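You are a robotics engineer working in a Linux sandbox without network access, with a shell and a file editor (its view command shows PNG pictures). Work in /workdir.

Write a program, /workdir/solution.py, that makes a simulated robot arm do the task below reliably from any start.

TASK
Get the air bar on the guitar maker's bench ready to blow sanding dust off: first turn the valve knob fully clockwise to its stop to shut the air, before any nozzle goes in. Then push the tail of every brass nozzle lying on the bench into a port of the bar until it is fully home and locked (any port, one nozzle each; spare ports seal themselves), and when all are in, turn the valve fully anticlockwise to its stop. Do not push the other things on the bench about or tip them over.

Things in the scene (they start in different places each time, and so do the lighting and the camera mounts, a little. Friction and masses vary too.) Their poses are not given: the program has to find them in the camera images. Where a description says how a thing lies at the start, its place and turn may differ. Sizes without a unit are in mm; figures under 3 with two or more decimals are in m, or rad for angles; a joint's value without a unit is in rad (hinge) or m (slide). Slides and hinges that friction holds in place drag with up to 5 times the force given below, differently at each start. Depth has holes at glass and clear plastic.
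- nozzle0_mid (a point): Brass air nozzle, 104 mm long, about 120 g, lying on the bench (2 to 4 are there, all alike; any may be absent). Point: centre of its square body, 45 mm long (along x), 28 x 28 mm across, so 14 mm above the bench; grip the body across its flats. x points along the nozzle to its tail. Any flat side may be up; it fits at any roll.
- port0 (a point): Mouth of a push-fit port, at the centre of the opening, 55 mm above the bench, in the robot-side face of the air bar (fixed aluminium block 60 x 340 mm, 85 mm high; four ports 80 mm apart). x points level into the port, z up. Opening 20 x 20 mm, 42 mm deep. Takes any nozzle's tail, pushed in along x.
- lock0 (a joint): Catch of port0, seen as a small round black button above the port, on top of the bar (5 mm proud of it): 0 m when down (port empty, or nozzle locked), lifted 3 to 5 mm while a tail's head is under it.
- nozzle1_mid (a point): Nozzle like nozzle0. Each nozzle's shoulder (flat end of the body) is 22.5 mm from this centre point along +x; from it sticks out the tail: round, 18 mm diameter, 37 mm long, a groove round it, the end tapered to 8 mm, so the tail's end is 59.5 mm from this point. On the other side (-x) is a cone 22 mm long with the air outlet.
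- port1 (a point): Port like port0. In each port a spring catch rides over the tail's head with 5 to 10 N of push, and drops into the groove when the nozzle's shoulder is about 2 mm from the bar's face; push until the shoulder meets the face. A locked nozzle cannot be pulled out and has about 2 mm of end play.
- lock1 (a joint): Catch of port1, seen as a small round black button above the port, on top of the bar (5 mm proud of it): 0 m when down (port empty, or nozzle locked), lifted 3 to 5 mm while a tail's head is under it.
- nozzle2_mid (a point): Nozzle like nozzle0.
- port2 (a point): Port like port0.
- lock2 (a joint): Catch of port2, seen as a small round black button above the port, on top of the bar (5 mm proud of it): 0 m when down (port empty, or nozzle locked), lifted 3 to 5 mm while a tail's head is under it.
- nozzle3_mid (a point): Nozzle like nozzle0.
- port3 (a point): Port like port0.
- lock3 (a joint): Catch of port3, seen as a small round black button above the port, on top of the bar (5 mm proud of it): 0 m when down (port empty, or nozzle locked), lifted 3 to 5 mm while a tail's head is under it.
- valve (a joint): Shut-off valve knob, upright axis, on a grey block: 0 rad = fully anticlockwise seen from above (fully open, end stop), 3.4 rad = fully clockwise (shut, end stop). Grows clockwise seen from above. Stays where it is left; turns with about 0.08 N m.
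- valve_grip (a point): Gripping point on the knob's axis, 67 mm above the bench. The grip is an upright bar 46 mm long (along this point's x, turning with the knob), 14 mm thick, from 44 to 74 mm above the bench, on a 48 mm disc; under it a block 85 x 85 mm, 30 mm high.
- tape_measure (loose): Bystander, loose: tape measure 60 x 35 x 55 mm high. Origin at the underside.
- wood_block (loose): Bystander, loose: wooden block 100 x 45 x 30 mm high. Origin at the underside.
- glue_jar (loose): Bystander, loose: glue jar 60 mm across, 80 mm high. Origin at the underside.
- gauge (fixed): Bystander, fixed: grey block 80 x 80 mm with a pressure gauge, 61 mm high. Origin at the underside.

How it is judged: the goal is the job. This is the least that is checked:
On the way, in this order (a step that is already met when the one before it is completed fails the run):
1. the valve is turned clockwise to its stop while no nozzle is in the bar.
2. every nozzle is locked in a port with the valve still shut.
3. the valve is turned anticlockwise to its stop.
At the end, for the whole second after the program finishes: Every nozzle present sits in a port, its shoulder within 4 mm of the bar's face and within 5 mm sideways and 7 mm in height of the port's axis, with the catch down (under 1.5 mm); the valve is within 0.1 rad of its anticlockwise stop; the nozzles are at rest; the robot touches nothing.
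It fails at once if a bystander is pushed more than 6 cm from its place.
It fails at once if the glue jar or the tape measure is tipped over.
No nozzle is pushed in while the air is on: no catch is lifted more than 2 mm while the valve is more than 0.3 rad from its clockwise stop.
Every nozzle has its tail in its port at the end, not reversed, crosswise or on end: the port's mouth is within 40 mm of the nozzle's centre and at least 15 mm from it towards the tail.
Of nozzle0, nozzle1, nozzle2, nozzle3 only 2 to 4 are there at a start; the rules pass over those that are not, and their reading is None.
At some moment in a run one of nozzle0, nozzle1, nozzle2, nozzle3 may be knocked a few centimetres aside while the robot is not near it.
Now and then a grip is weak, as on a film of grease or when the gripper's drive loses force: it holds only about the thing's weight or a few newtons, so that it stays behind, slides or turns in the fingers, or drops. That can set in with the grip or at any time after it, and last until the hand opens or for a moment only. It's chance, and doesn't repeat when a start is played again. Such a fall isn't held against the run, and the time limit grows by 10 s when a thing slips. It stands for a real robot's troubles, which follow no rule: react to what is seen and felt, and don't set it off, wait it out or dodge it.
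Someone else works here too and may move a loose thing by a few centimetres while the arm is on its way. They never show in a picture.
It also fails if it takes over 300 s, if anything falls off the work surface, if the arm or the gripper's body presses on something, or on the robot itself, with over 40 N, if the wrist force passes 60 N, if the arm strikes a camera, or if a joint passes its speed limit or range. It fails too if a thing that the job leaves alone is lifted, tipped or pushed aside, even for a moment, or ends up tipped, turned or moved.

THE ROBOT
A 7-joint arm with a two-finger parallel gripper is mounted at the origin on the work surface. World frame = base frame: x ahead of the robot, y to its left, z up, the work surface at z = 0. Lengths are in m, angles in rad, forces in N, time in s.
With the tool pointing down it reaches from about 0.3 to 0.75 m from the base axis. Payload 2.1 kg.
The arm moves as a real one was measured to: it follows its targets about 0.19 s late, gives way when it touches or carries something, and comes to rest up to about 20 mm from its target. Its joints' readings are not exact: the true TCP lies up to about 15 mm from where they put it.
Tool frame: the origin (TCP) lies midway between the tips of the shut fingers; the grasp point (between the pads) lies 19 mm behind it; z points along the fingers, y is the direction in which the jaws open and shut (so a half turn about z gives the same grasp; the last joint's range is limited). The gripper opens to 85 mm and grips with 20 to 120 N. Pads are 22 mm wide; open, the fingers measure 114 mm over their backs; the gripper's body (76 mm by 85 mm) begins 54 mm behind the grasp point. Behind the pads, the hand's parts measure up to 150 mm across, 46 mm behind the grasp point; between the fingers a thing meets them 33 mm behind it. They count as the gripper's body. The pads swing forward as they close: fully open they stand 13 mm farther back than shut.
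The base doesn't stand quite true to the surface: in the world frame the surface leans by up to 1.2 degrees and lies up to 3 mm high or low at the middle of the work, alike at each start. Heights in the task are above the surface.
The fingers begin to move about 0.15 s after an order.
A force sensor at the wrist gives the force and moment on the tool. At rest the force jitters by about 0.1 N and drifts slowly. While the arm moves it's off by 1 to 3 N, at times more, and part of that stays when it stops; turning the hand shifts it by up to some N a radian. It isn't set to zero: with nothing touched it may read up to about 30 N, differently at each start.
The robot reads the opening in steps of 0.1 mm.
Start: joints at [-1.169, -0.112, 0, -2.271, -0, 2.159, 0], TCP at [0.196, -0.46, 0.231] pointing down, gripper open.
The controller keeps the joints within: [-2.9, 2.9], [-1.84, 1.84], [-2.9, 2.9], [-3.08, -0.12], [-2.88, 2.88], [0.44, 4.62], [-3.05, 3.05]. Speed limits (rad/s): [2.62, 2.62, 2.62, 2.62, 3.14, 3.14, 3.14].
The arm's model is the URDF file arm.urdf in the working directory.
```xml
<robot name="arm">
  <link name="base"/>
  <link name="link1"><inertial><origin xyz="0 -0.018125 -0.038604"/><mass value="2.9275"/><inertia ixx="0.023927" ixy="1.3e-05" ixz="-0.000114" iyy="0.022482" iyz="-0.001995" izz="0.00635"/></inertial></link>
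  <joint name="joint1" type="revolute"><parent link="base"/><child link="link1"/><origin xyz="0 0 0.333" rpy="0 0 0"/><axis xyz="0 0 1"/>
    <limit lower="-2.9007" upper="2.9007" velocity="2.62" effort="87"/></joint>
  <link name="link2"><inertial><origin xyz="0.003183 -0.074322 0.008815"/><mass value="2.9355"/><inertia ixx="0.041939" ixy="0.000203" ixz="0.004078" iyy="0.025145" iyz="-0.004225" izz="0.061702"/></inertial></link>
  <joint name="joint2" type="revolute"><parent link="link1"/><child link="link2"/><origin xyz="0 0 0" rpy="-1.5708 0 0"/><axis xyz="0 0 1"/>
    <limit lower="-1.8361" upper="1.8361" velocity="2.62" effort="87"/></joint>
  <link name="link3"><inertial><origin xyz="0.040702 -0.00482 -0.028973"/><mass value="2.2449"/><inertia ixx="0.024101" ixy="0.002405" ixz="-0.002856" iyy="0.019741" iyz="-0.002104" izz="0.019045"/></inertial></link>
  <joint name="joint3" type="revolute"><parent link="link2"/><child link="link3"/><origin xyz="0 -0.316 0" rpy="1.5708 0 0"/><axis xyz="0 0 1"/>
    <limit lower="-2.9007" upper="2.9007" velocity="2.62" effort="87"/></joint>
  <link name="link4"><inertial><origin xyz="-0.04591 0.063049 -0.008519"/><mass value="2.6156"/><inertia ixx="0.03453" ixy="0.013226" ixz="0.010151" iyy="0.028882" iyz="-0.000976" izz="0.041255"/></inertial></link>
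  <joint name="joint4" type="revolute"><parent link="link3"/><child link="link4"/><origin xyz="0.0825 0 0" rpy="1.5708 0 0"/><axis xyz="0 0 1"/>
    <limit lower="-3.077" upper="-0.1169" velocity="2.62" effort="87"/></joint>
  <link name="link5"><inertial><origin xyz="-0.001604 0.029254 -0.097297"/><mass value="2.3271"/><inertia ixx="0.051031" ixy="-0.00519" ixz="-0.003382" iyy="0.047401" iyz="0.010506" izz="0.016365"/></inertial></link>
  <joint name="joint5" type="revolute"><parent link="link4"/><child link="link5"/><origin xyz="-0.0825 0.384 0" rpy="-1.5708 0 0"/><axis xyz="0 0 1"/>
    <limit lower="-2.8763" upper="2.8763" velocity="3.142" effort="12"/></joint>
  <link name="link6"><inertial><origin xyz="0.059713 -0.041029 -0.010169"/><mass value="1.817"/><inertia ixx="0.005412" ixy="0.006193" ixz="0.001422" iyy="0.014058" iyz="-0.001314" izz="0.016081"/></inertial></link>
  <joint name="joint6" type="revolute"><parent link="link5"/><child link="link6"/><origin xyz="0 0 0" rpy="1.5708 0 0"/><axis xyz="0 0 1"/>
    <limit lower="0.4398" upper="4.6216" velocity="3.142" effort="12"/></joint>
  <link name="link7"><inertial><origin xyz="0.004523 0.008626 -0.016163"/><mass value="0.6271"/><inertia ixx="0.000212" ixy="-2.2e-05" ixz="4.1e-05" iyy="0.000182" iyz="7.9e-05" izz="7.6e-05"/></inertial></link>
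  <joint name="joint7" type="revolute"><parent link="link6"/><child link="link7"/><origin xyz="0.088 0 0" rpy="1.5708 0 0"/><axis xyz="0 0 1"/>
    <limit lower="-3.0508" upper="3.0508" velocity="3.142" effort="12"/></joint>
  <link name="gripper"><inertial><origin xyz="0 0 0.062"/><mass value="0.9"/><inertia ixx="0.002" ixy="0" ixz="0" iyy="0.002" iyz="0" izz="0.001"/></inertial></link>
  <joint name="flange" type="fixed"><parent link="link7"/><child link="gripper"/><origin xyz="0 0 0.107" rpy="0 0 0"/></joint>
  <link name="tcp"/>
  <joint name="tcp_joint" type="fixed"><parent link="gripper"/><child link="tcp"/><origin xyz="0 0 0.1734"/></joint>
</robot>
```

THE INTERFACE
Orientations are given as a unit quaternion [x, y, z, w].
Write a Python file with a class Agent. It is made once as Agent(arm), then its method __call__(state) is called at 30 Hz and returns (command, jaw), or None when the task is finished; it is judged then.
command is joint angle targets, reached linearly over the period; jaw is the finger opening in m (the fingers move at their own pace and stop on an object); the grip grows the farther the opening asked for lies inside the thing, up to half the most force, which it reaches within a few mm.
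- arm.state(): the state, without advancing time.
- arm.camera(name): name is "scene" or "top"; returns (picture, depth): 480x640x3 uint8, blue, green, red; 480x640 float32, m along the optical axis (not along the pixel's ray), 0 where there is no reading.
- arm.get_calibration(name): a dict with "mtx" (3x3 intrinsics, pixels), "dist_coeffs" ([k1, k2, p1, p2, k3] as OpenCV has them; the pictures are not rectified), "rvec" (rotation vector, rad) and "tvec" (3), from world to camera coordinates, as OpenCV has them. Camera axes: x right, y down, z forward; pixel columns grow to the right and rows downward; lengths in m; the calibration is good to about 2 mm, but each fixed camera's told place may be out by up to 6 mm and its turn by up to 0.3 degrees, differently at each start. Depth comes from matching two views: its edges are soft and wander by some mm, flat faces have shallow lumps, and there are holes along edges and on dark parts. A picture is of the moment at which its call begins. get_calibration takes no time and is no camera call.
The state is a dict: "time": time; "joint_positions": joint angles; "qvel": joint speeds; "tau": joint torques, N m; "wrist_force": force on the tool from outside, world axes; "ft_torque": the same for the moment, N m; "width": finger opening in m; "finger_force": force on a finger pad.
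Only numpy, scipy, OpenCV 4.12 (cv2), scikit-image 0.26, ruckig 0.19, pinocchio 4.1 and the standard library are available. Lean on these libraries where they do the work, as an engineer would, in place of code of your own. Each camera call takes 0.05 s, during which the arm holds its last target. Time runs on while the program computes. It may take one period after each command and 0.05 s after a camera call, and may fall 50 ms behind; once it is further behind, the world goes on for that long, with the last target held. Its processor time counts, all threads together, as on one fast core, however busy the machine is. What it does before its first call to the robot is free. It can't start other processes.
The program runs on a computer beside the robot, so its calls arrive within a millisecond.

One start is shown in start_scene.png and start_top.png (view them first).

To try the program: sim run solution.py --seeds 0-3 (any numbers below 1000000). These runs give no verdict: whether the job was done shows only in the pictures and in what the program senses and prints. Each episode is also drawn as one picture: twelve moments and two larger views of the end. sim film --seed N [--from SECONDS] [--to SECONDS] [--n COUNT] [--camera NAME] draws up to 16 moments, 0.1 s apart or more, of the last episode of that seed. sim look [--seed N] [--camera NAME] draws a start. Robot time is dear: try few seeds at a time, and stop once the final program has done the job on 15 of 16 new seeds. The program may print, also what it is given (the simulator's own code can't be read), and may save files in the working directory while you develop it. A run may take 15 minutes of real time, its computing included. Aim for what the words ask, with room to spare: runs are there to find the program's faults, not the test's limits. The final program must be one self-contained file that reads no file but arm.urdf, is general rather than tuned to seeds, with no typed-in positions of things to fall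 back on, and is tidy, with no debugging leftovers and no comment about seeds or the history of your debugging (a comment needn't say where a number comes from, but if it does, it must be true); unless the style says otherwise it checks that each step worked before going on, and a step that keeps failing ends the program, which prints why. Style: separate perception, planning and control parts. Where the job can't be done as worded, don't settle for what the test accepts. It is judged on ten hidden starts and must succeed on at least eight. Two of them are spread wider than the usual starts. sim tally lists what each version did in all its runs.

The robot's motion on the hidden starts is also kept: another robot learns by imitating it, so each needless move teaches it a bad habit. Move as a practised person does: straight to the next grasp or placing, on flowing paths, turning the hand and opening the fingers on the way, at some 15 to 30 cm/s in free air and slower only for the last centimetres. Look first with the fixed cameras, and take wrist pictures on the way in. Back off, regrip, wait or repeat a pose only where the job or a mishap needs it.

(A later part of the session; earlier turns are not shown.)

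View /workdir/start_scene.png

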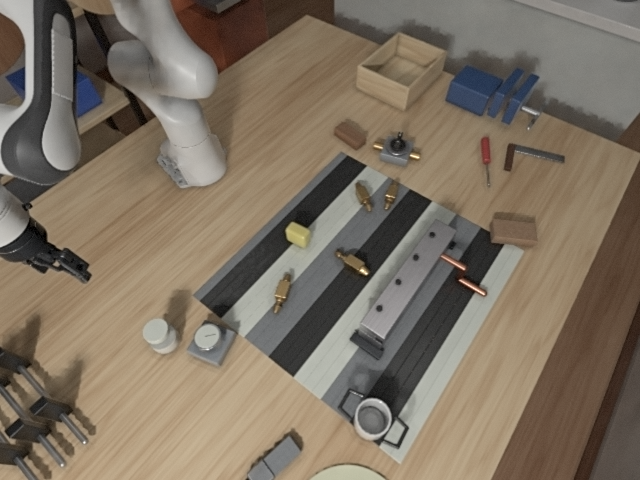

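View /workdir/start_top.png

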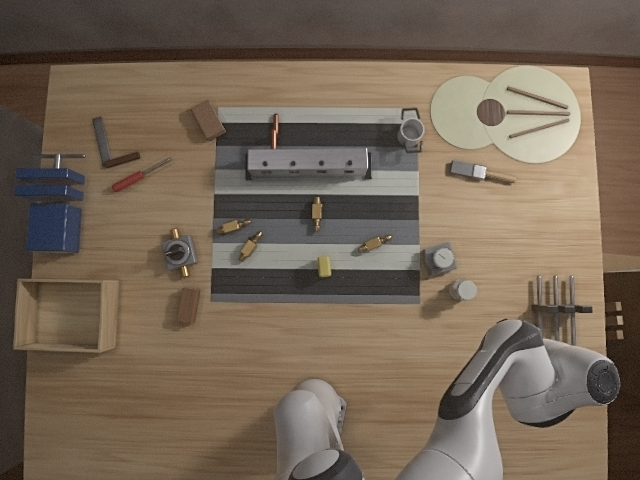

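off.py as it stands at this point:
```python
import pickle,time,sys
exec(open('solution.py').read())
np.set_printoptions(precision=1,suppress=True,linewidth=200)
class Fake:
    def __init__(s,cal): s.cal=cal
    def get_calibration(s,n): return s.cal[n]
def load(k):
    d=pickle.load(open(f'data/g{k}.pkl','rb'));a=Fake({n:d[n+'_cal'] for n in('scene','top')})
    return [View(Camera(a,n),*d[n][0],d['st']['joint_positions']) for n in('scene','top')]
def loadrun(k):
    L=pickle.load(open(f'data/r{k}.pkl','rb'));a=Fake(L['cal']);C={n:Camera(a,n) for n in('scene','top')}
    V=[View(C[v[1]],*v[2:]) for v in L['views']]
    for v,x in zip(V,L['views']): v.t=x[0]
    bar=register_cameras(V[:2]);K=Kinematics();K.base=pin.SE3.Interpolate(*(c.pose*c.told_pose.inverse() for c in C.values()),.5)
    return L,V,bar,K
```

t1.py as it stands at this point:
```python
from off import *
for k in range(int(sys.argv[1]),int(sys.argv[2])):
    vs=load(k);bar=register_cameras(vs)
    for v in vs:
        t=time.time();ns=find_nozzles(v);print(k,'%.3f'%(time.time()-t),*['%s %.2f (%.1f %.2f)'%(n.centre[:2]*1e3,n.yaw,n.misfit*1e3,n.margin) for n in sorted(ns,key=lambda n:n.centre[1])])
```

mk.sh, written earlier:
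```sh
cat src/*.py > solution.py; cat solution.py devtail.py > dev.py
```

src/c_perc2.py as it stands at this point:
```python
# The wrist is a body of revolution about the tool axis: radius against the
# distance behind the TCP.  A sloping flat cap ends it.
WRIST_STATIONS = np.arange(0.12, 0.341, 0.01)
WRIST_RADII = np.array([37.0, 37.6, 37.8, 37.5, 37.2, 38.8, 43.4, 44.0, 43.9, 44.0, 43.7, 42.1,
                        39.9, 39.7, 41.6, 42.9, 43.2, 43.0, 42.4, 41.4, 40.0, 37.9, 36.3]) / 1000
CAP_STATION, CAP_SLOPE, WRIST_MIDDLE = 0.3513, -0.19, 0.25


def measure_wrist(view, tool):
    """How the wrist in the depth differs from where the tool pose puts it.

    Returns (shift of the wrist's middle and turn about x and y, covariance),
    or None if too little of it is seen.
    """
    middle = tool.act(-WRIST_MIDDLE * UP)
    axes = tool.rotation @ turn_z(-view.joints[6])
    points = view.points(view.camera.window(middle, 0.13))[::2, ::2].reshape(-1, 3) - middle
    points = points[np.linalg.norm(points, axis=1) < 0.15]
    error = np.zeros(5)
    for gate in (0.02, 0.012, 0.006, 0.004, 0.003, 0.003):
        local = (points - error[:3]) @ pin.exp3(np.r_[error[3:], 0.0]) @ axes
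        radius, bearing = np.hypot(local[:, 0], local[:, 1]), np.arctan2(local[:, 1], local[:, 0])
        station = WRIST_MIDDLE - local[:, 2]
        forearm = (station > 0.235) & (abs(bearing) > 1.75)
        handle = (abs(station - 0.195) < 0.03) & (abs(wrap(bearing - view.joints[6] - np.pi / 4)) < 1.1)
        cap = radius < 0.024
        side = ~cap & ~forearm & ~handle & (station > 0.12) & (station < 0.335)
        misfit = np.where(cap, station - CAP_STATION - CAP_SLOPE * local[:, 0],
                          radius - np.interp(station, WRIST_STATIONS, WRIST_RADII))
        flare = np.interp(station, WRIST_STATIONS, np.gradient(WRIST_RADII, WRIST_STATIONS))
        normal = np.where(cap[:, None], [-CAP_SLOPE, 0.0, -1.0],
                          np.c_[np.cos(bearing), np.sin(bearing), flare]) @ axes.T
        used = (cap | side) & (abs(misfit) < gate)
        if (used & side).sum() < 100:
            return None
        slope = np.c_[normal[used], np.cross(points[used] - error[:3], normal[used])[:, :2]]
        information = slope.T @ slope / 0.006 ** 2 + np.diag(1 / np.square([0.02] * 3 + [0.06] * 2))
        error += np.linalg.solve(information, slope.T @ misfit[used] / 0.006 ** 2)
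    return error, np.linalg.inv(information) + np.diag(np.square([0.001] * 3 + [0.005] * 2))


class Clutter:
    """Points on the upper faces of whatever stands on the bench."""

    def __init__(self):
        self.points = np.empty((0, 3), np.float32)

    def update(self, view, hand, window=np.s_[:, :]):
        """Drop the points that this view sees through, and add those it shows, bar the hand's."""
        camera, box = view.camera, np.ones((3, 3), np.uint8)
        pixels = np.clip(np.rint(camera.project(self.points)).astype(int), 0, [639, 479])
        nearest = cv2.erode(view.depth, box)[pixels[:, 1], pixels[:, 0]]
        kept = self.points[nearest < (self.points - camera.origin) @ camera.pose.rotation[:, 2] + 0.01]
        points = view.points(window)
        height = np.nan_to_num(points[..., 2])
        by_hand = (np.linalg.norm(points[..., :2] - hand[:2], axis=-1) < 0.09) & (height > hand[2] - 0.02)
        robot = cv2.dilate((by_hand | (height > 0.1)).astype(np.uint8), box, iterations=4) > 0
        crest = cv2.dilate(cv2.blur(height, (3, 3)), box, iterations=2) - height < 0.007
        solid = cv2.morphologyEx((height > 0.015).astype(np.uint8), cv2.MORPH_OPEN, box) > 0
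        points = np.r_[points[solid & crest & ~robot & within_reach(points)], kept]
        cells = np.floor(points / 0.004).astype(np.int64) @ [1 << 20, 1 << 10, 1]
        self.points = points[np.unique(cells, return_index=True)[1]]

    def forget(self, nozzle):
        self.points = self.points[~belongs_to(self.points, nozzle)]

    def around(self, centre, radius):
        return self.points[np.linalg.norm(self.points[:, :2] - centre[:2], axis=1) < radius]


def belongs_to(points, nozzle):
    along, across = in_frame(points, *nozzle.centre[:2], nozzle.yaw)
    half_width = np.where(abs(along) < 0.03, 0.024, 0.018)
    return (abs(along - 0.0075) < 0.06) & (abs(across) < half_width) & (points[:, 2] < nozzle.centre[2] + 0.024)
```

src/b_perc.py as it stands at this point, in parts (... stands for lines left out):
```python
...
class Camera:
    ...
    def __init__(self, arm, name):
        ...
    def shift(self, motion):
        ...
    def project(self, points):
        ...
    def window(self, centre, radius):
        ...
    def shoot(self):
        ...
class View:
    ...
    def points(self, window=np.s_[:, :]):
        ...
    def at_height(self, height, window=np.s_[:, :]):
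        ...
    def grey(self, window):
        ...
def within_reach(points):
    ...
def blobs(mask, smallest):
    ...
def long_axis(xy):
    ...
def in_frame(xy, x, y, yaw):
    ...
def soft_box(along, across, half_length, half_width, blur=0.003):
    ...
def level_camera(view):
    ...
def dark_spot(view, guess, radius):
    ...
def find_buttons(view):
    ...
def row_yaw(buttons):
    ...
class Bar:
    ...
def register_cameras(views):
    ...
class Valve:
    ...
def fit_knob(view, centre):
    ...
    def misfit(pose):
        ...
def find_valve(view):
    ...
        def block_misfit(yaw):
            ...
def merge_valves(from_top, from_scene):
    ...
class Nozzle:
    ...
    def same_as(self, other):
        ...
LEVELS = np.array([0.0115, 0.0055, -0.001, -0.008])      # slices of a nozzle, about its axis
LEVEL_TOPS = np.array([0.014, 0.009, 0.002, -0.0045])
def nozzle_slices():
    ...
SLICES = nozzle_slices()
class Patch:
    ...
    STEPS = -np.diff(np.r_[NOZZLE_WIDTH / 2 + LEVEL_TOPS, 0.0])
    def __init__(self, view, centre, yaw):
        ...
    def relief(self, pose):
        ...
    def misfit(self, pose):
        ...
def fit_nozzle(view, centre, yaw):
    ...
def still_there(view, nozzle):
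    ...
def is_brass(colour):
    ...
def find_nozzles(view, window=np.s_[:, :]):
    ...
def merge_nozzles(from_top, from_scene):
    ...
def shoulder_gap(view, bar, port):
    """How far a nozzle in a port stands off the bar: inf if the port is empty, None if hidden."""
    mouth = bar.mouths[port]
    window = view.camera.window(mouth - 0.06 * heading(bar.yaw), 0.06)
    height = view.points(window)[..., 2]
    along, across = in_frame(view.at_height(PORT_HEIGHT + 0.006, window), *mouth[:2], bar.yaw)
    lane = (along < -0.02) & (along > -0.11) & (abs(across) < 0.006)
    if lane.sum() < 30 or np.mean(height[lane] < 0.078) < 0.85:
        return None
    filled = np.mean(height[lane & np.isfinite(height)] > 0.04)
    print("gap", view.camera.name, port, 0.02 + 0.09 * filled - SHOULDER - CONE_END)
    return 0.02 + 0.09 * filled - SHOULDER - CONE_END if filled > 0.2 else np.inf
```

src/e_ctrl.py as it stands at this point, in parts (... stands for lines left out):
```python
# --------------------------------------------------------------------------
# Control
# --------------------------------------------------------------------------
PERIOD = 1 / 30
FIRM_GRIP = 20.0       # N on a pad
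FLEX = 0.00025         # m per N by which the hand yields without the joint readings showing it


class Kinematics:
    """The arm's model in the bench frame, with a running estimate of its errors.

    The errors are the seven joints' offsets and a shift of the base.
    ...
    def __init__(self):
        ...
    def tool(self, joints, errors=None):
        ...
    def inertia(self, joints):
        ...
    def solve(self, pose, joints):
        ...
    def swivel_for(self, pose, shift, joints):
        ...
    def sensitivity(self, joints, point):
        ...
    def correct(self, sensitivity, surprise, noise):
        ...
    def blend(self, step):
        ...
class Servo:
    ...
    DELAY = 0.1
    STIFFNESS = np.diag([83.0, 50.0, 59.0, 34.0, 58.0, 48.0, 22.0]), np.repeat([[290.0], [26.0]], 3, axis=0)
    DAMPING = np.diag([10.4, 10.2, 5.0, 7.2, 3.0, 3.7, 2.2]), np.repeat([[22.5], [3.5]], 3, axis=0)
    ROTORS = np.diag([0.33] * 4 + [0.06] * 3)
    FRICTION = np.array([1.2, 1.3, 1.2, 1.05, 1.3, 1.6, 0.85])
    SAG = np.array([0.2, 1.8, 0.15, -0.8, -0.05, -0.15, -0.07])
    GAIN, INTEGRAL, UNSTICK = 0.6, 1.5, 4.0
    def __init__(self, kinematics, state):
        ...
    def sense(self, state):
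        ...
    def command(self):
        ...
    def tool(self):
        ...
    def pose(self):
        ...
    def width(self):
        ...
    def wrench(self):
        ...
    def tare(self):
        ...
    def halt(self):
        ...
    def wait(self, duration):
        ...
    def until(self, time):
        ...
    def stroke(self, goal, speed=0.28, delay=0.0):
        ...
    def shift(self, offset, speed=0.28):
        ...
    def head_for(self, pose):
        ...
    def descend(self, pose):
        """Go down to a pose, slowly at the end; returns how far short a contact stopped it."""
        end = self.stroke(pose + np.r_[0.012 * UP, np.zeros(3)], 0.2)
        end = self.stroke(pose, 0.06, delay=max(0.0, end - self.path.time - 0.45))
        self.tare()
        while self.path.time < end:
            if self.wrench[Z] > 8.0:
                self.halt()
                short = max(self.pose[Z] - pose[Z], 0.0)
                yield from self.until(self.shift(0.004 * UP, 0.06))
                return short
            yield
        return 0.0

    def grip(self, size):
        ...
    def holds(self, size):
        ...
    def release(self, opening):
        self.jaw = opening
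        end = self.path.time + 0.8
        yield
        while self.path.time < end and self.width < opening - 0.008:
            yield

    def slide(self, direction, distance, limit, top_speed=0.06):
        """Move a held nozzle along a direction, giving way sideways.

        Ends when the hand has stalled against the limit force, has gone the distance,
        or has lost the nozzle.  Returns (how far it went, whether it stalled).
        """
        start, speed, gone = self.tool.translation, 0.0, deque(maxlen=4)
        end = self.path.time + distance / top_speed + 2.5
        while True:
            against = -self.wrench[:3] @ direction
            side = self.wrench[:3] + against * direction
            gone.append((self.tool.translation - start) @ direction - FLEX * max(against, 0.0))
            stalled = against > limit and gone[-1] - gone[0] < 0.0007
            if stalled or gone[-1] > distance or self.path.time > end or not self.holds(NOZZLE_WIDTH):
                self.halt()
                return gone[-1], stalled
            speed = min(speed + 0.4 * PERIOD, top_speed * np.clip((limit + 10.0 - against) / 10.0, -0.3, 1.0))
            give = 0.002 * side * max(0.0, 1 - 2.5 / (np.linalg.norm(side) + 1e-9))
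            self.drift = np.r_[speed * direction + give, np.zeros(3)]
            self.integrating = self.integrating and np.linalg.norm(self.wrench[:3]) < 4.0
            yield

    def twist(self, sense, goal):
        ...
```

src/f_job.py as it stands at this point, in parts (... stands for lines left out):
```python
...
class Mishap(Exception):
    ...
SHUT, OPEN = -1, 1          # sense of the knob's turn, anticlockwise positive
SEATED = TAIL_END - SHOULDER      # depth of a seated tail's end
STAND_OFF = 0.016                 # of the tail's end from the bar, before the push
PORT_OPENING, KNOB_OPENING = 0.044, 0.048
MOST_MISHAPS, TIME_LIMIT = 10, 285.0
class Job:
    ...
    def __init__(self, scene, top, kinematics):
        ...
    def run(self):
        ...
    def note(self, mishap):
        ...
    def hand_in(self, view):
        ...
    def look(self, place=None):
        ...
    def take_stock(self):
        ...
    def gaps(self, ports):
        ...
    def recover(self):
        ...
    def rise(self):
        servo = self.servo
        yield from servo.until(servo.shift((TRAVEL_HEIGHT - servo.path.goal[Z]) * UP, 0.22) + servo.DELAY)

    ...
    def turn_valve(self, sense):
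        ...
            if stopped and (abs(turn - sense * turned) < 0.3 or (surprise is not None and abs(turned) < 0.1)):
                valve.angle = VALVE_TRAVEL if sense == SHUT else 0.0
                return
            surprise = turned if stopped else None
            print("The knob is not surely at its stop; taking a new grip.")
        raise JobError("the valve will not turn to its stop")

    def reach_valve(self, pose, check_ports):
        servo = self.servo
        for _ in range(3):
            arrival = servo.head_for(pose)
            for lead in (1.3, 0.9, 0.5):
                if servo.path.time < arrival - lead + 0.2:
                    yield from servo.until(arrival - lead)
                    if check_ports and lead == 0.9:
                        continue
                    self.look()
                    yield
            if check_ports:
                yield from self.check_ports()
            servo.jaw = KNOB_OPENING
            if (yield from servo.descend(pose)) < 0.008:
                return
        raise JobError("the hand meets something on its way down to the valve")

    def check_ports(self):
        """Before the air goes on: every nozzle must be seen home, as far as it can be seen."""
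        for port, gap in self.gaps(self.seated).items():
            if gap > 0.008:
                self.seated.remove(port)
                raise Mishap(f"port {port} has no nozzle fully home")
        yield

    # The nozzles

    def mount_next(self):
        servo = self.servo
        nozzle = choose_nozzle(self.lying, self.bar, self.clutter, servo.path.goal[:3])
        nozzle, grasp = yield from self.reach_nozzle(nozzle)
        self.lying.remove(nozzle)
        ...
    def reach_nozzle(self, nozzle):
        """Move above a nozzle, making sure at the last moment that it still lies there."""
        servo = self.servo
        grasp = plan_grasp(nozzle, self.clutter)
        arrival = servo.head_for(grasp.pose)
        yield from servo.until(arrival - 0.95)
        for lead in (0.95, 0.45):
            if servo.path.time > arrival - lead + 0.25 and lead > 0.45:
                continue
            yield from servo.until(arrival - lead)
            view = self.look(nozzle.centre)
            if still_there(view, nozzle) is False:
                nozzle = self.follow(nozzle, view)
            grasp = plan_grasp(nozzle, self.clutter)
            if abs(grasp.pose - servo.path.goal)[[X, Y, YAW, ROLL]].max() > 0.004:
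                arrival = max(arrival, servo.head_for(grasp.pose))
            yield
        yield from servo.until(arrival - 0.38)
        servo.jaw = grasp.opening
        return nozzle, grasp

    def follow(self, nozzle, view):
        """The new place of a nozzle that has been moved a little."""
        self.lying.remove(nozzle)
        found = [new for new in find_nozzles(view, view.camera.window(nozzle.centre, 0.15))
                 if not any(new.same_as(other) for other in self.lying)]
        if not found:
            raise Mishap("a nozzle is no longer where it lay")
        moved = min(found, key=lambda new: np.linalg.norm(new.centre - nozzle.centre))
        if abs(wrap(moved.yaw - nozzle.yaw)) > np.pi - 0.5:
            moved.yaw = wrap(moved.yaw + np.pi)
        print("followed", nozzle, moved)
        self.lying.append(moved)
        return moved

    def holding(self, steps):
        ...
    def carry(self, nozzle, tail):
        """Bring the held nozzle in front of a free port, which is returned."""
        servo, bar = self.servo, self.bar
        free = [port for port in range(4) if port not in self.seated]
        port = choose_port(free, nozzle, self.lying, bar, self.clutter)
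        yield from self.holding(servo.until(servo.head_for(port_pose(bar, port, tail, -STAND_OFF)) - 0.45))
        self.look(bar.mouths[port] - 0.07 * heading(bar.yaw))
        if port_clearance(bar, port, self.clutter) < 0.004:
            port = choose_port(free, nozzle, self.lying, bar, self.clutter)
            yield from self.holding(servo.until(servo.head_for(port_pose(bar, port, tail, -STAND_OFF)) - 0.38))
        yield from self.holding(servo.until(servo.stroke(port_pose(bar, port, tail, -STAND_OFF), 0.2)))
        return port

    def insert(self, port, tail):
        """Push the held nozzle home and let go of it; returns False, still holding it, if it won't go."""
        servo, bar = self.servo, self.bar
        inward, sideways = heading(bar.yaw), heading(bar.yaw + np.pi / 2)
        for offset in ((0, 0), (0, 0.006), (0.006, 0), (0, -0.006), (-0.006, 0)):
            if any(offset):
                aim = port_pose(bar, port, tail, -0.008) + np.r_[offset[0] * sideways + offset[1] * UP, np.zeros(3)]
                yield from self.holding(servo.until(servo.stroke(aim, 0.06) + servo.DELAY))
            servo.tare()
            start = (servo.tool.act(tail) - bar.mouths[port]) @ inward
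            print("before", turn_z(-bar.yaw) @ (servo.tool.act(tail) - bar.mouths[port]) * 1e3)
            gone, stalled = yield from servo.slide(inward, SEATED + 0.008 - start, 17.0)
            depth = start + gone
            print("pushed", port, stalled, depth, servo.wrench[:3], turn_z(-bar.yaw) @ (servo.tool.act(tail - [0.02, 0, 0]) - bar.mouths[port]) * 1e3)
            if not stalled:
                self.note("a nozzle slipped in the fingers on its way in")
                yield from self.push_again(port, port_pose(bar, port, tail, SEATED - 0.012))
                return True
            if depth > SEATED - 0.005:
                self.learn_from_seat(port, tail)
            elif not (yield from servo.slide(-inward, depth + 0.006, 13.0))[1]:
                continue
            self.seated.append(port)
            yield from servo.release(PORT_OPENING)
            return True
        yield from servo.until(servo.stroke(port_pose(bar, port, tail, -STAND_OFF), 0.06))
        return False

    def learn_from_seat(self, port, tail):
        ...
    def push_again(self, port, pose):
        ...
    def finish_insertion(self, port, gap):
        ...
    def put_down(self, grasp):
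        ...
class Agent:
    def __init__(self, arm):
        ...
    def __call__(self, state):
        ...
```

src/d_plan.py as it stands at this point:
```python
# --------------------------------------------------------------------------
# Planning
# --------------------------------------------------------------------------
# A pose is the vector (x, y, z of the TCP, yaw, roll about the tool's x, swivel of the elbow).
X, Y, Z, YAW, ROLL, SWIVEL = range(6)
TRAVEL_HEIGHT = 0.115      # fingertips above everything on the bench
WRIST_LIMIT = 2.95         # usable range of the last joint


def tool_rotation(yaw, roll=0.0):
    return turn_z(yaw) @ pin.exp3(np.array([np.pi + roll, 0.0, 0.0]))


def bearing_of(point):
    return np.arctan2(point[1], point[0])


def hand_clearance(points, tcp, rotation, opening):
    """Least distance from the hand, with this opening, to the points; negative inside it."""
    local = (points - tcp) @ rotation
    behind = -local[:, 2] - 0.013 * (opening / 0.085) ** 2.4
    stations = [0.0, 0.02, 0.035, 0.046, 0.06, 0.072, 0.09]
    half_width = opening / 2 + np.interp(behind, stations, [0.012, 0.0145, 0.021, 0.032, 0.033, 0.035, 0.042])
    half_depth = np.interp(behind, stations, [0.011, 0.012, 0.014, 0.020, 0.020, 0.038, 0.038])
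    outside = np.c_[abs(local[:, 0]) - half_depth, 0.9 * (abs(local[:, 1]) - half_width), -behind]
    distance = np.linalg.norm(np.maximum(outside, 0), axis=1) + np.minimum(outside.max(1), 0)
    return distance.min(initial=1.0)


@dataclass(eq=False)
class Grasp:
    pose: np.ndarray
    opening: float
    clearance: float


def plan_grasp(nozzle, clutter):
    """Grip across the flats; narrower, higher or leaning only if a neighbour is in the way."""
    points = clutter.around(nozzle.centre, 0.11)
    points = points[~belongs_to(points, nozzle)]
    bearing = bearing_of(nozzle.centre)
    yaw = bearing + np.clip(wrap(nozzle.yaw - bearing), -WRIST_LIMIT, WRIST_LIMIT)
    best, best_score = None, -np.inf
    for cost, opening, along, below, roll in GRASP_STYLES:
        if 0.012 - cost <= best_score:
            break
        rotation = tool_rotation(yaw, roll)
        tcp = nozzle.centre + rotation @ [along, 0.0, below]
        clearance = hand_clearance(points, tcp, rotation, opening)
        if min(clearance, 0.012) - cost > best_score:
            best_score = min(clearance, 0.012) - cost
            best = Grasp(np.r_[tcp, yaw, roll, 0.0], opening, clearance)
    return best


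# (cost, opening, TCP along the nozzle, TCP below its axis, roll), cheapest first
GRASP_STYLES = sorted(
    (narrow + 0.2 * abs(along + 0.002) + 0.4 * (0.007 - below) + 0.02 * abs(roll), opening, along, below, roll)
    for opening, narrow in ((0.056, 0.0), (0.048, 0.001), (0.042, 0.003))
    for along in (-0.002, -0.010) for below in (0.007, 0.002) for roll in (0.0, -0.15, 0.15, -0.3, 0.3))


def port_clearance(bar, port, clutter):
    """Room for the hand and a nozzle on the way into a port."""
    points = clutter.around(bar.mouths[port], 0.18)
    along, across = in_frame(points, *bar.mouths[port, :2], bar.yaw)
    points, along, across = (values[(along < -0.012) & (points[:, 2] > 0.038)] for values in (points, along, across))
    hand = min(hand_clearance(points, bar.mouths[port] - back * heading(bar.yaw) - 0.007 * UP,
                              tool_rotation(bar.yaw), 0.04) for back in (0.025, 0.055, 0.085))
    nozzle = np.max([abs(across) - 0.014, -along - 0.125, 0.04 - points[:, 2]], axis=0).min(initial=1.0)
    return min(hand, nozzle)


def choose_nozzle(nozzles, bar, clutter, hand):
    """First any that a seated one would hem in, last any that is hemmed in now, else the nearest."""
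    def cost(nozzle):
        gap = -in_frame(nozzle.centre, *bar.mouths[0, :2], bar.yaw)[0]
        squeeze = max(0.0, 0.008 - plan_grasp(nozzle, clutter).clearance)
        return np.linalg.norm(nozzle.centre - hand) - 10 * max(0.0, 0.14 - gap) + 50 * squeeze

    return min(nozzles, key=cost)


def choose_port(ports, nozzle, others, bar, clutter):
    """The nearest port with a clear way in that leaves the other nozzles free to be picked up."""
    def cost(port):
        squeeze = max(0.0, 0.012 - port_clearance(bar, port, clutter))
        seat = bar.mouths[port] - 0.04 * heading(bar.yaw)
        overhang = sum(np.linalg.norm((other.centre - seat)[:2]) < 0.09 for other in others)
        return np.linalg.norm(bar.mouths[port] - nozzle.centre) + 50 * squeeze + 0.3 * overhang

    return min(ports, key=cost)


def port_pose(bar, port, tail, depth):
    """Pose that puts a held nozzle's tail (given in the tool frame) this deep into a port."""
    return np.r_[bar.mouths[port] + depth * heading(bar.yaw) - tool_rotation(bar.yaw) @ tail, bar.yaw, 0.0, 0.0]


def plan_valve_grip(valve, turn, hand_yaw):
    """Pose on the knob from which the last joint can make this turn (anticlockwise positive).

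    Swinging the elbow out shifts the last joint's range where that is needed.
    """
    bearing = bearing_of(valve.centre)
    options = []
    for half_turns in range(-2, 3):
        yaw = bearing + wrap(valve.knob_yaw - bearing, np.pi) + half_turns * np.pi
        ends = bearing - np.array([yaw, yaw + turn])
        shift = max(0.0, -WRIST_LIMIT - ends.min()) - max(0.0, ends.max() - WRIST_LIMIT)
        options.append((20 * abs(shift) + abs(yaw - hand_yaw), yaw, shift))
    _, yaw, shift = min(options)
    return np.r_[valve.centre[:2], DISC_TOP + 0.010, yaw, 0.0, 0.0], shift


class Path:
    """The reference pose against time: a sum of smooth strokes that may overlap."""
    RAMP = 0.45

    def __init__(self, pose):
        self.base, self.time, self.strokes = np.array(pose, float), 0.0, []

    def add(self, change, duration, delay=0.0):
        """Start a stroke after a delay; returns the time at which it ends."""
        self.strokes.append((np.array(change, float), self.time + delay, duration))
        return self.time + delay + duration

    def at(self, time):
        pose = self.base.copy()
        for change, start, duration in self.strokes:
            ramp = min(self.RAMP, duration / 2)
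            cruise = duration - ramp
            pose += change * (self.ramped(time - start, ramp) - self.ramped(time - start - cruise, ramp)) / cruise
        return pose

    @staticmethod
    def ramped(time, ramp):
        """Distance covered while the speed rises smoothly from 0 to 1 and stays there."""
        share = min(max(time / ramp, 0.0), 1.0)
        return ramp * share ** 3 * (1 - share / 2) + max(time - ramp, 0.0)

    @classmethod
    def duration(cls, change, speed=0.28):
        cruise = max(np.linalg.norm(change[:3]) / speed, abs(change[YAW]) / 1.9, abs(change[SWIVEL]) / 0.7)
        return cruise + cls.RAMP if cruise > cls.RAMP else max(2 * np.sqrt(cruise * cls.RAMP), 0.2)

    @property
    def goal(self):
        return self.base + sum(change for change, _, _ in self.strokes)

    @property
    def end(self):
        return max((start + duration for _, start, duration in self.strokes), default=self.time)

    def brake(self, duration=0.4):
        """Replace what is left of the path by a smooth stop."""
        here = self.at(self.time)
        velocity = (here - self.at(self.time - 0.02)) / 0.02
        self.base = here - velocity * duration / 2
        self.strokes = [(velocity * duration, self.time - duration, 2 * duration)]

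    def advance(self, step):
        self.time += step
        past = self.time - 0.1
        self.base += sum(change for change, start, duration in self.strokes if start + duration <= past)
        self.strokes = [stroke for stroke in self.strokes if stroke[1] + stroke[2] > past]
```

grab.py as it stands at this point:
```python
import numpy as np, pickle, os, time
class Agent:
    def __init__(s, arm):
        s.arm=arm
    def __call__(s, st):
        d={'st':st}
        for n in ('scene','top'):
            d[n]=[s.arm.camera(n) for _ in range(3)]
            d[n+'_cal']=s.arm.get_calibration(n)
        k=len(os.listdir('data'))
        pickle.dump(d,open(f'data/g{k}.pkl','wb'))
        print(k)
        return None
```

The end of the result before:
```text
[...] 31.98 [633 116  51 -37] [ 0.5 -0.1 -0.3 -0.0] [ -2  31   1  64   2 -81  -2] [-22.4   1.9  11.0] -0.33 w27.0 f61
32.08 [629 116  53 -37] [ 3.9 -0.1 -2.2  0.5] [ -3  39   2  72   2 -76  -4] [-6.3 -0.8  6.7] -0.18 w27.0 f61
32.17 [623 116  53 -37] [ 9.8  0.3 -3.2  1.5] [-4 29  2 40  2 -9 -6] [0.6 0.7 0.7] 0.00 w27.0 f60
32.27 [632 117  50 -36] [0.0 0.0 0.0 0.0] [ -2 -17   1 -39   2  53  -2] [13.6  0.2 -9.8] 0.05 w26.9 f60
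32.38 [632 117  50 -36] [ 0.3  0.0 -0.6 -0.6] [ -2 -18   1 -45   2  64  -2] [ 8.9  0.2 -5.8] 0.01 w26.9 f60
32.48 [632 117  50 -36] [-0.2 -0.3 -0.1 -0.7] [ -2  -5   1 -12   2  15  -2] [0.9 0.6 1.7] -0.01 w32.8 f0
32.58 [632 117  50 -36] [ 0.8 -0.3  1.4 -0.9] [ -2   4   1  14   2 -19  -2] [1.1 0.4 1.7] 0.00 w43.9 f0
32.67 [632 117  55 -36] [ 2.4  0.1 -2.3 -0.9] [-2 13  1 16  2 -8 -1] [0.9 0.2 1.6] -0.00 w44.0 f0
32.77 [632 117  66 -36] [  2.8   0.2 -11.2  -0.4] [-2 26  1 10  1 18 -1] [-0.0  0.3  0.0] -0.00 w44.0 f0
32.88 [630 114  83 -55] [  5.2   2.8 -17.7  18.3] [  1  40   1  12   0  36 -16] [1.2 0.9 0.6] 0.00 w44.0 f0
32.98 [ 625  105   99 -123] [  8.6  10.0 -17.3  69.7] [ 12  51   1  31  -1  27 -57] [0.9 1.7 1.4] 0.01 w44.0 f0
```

```bash
cd /workdir; cat > ed.py <<'E'
def sub(f,a,b):
    s=open(f).read();assert a in s,(f,a);open(f,'w').write(s.replace(a,b))
def between(f,a,b,new):
    s=open(f).read();i=s.index(a);j=s.index(b,i) if b else len(s);open(f,'w').write(s[:i]+new+s[j:])
B,C,D,E,F='src/b_perc.py','src/c_perc2.py','src/d_plan.py','src/e_ctrl.py','src/f_job.py'
E
python3 - <<'X'
from ed import *
between(C,"WRIST_STATIONS =","def measure_wrist",'''WRIST_STATIONS = np.arange(0.125, 0.346, 0.01)
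WRIST_RADII = np.array([33.1, 35.5, 36.0, 35.8, 36.2, 37.8, 41.6, 42.9, 42.6, 42.3, 42.4, 41.7,
                        39.2, 39.0, 41.1, 42.8, 42.8, 42.5, 42.0, 41.3, 40.0, 38.2, 36.3]) / 1000
CAP_STATION, CAP_SLOPE, WRIST_MIDDLE = 0.3568, -0.187, 0.25


''')
sub(C,"(station > 0.235) & (abs(bearing) > 1.75)","(station > 0.24) & (abs(bearing) > 1.6)")
sub(C,"station - 0.195","station - 0.2")
sub(C,"station > 0.12)","station > 0.125)")
sub(C,"(0.02, 0.012, 0.006, 0.004, 0.003, 0.003)","(0.02, 0.012, 0.006, 0.0045, 0.0045)")
between(B,"    lane = (along < -0.02)","\n\n\n",'''    lane = (along < -0.02) & (along > -0.11) & (abs(across) < 0.006)
    if lane.sum() < 30 or np.mean(height[lane] < 0.078) < 0.85:
        return None
    lane &= np.isfinite(height)
    order = np.argsort(-along[lane])
    tally = np.cumsum(np.where(height[lane][order] > 0.04, 1, -2))
    reach = -along[lane][order][tally.argmax()]
    print("gap", view.camera.name, port, reach - SHOULDER - CONE_END)
    return reach - SHOULDER - CONE_END if tally.max() > 0.2 * lane.sum() else np.inf''')
sub(E,"        while self.path.time < end:\n            if self.wrench[Z]","        while self.path.time < end - 0.15:\n            if self.wrench[Z]")
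sub(E,'''def slide(self, direction, distance, limit, top_speed=0.06):
        """Move a held nozzle along a direction, giving way sideways.
''','''def slide(self, direction, distance, limit, clear=-np.inf):
        """Move a held nozzle along a direction, giving way sideways; the first part may be clear.
''')
sub(E,"        start, speed, gone = self.tool.translation, 0.0, deque(maxlen=4)\n","        start, speed, top_speed, gone = self.tool.translation, 0.0, 0.06, deque([0.0], maxlen=4)\n")
sub(E,"            against = -self.wrench[:3] @ direction\n","            if gone[-1] < clear:\n                self.tare()\n            against = -self.wrench[:3] @ direction\n")
sub(E,"FLEX = 0.00025 ","FLEX = 0.0002  ")
sub(F,"-STAND_OFF), 0.2)))","-STAND_OFF), 0.2) - 0.2))")
sub(F,"SEATED + 0.008 - start, 17.0)","SEATED + 0.008 - start, 17.0, clear=-start - 0.009)")
sub(F,"depth > SEATED - 0.005","depth > SEATED - 0.006")
sub(F,"        yield from servo.until(servo.shift((TRAVEL_HEIGHT - servo.path.goal[Z]) * UP, 0.22) + servo.DELAY)","        servo.shift((TRAVEL_HEIGHT - servo.path.goal[Z]) * UP, 0.22)\n        yield from servo.until(servo.path.end + servo.DELAY)")
between(F,"        yield from servo.until(arrival - 0.95)\n","    def follow",'''        for lead in (0.95, 0.45, 0.1):
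            if servo.path.time > arrival - lead + 0.25 and lead > 0.45:
                continue
            yield from servo.until(arrival - lead)
            view = self.look(nozzle.centre)
            there = still_there(view, nozzle)
            if there is None:
                yield
                view = self.top.shoot()
                self.clutter.update(view, self.hand_in(view), self.top.window(nozzle.centre, 0.13))
                there = still_there(view, nozzle)
            if there is False:
                nozzle = self.follow(nozzle, view)
            grasp = plan_grasp(nozzle, self.clutter)
            if abs(grasp.pose - servo.path.goal)[[X, Y, YAW, ROLL]].max() > 0.002:
                arrival = max(arrival, servo.head_for(grasp.pose))
            servo.jaw = grasp.opening
            yield
            if there is not None and lead <= 0.45:
                break
        yield from servo.until(arrival - 0.38)
        return nozzle, grasp

''')
between(F,"    def reach_valve","    # The nozzles",'''    def reach_valve(self, pose, check_ports):
        servo = self.servo
        for _ in range(3):
            arrival = servo.head_for(pose)
            for lead in (0.6,) if check_ports else (1.3, 0.9, 0.5):
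                if servo.path.time < arrival - lead + 0.2:
                    yield from servo.until(arrival - lead)
                    self.look()
                    servo.jaw = KNOB_OPENING
                    yield
            if check_ports:
                yield from servo.until(arrival - 0.45)
                self.check_ports()
            yield from servo.until(arrival - 0.38)
            servo.jaw = KNOB_OPENING
            if (yield from servo.descend(pose)) < 0.008:
                return
        raise JobError("the hand meets something on its way down to the valve")

    def check_ports(self):
        """Before the air goes on: no port that was filled may look otherwise."""
        for port, gap in self.gaps(self.seated).items():
            if gap > 0.008:
                self.seated.remove(port)
                raise Mishap(f"port {port} has no nozzle fully home")

''')
sub(D,"DISC_TOP + 0.010","DISC_TOP + 0.008")
X
sh mk.sh; mkdir -p old; sed -i "s/k=len(os.listdir('data'))/k=len([f for f in os.listdir('data') if f[0]=='g'])/; s/range(3)/range(1)/" grab.py; for s in $(seq 12 35); do sim run grab.py --seeds $s >/dev/null; done
cat > t1.py <<'E'
from off import *
ims=[]
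for k in range(int(sys.argv[1]),int(sys.argv[2])):
    vs=load(k);t=time.time();bar=register_cameras(vs);va=[find_valve(v) for v in vs];ns=[find_nozzles(v) for v in vs];t=time.time()-t
    c=Clutter();[c.update(v,np.array([.2,-.46,.23])) for v in vs]
    d=[(np.linalg.norm(a.centre-b.centre),abs(wrap(a.yaw-b.yaw))) for a in ns[0] for b in ns[1] if a.same_as(b)];N=merge_nozzles(ns[1],ns[0]);g=[plan_grasp(n,c) for n in N]
    print(k,'%.2f'%t,bar.mouths.mean(0)[:2]*1e3,'%.2f'%bar.yaw,'valve',[v and '%.2f'%v.angle for v in va],all(va) and (va[0].centre-va[1].centre)[:2]*1e3,'n',[len(n) for n in ns],len(N),np.max(d,0)*[1e3,57],'rms %.1f'%(max(n.misfit for n in N)*1e3),'clear %.0f'%(1e3*min(x.clearance for x in g)),'port %.0f'%(1e3*min(port_clearance(bar,p,c) for p in range(4))))
    im=vs[1].colour.copy()
    for n in N: u=vs[1].camera.project([n.centre,n.centre+.06*heading(n.yaw)]).astype(int);cv2.circle(im,tuple(u[1]),3,(0,0,255),-1)
    cv2.circle(im,tuple(vs[1].camera.project(va[1].centre+.07*UP)[0].astype(int)),3,(0,255,0),-1);ims.append(im[110:350,90:570])
cv2.imwrite('v.png',np.vstack([np.hstack(ims[i:i+4]) for i in range(0,len(ims),4)]))
E
OMP_NUM_THREADS=1 python3 t1.py 12 36
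```

View /workdir/v.png

```text
12 1.15 [653.4 -61.4] -0.11 valve ['1.53', '1.47'] [ 5.3 -1.5] n [4, 4] 4 [2.5 3.1] rms 3.3 clear 12 port 1000
13 0.62 [646.6  30.2] -0.08 valve ['1.60', '1.58'] [ 3.4 -6.4] n [4, 4] 4 [5.2 3.1] rms 3.6 clear 16 port 1000
14 1.04 [649.   6.] 0.12 valve ['1.83', '1.90'] [ 3.1 -1.8] n [4, 4] 4 [2.7 3.1] rms 3.4 clear 13 port -6
15 0.75 [586.7  15.6] -0.15 valve ['1.89', '2.10'] [ 3.7 -0.6] n [2, 2] 2 [4.6 3.7] rms 4.4 clear 28 port -5
16 0.78 [ 579.9 -112.7] -0.05 valve ['1.97', '1.91'] [ 5.9 -1. ] n [3, 3] 3 [3.9 1.5] rms 3.6 clear 11 port -9
17 1.10 [588.6 -39.9] -0.04 valve ['2.01', '2.21'] [2.3 0.3] n [3, 3] 3 [3.5 6.6] rms 4.1 clear 27 port 63
18 0.71 [607.4 143.7] -0.14 valve ['1.97', '2.07'] [ 3.1 -3.3] n [3, 3] 3 [5.2 1.5] rms 4.3 clear 13 port 23
19 0.85 [598.1  50.1] -0.14 valve ['1.75', '1.89'] [ 2.3 -1.5] n [2, 2] 2 [2.9 3. ] rms 3.6 clear 21 port -12
20 0.81 [575.5  74.8] 0.01 valve ['1.26', '1.30'] [ 3.8 -3.5] n [2, 2] 2 [1.6 3.4] rms 3.3 clear 40 port 1
21 0.71 [647.1 -31.5] -0.13 valve ['1.24', '1.39'] [ 5. -8.] n [4, 4] 4 [2.  4.5] rms 4.0 clear 60 port 1000
22 0.58 [587.2 -28.1] 0.04 valve ['1.50', '1.52'] [ 7.5 -8.2] n [2, 2] 2 [1.6 3.4] rms 3.5 clear 30 port 32
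23 1.18 [661.6 -95.2] -0.13 valve ['1.65', '1.72'] [ 4.6 -3.7] n [3, 3] 3 [3.9 2.7] rms 3.9 clear 13 port 60
24 1.29 [656.1 -68.3] 0.00 valve ['1.18', '1.32'] [ 6.8 -0.7] n [2, 2] 2 [3.2 1.7] rms 3.7 clear 59 port 51
25 1.42 [ 612.1 -131.6] -0.04 valve ['2.03', '2.03'] [ 4.2 -1.5] n [4, 4] 4 [3.  2.3] rms 3.9 clear 15 port 52
26 0.88 [593.7   0.8] 0.07 valve ['1.43', '1.70'] [1.4 1.4] n [2, 2] 2 [2.2 1.7] rms 3.4 clear 32 port 33
27 1.09 [665.   30.6] -0.06 valve ['2.15', '2.15'] [ 6.  -5.3] n [4, 4] 4 [2.5 2.4] rms 4.0 clear 11 port 1000
28 0.72 [664.7  21.9] -0.15 valve ['1.14', '1.22'] [1.2 0.2] n [2, 2] 2 [4.3 1. ] rms 3.9 clear 12 port 1000
29 1.13 [ 649.8 -102.2] -0.07 valve ['2.04', '2.21'] [ 4.3 -2.9] n [4, 4] 4 [4.4 3.2] rms 3.7 clear 42 port 78
30 0.64 [666.8 -23.3] 0.03 valve ['1.44', '1.68'] [ 2.3 -1.1] n [3, 3] 3 [2.6 4.7] rms 3.8 clear 25 port 1000
31 0.78 [604.9 -62.5] -0.01 valve ['1.36', '1.51'] [4.9 1. ] n [3, 3] 3 [4.2 5. ] rms 3.5 clear 13 port 102
32 0.55 [663.7 -23.3] -0.06 valve ['2.07', '2.01'] [ 2.8 -2. ] n [4, 4] 4 [3.4 4. ] rms 3.6 clear 61 port 85
33 0.61 [ 629.8 -105.9] -0.08 valve ['1.47', '1.60'] [ 1.8 -2.7] n [2, 2] 2 [3.2 2.3] rms 4.0 clear 57 port 34
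34 0.62 [634.3 134.7] 0.05 valve ['1.54', '1.52'] [ 1.9 -0.8] n [3, 3] 3 [3.1 2.6] rms 3.8 clear 16 port 41
35 1.06 [652.   64.6] 0.14 valve ['1.58', '1.67'] [ 6.4 -9.2] n [4, 4] 4 [4.3 6.5] rms 3.7 clear 13 port 1000
```

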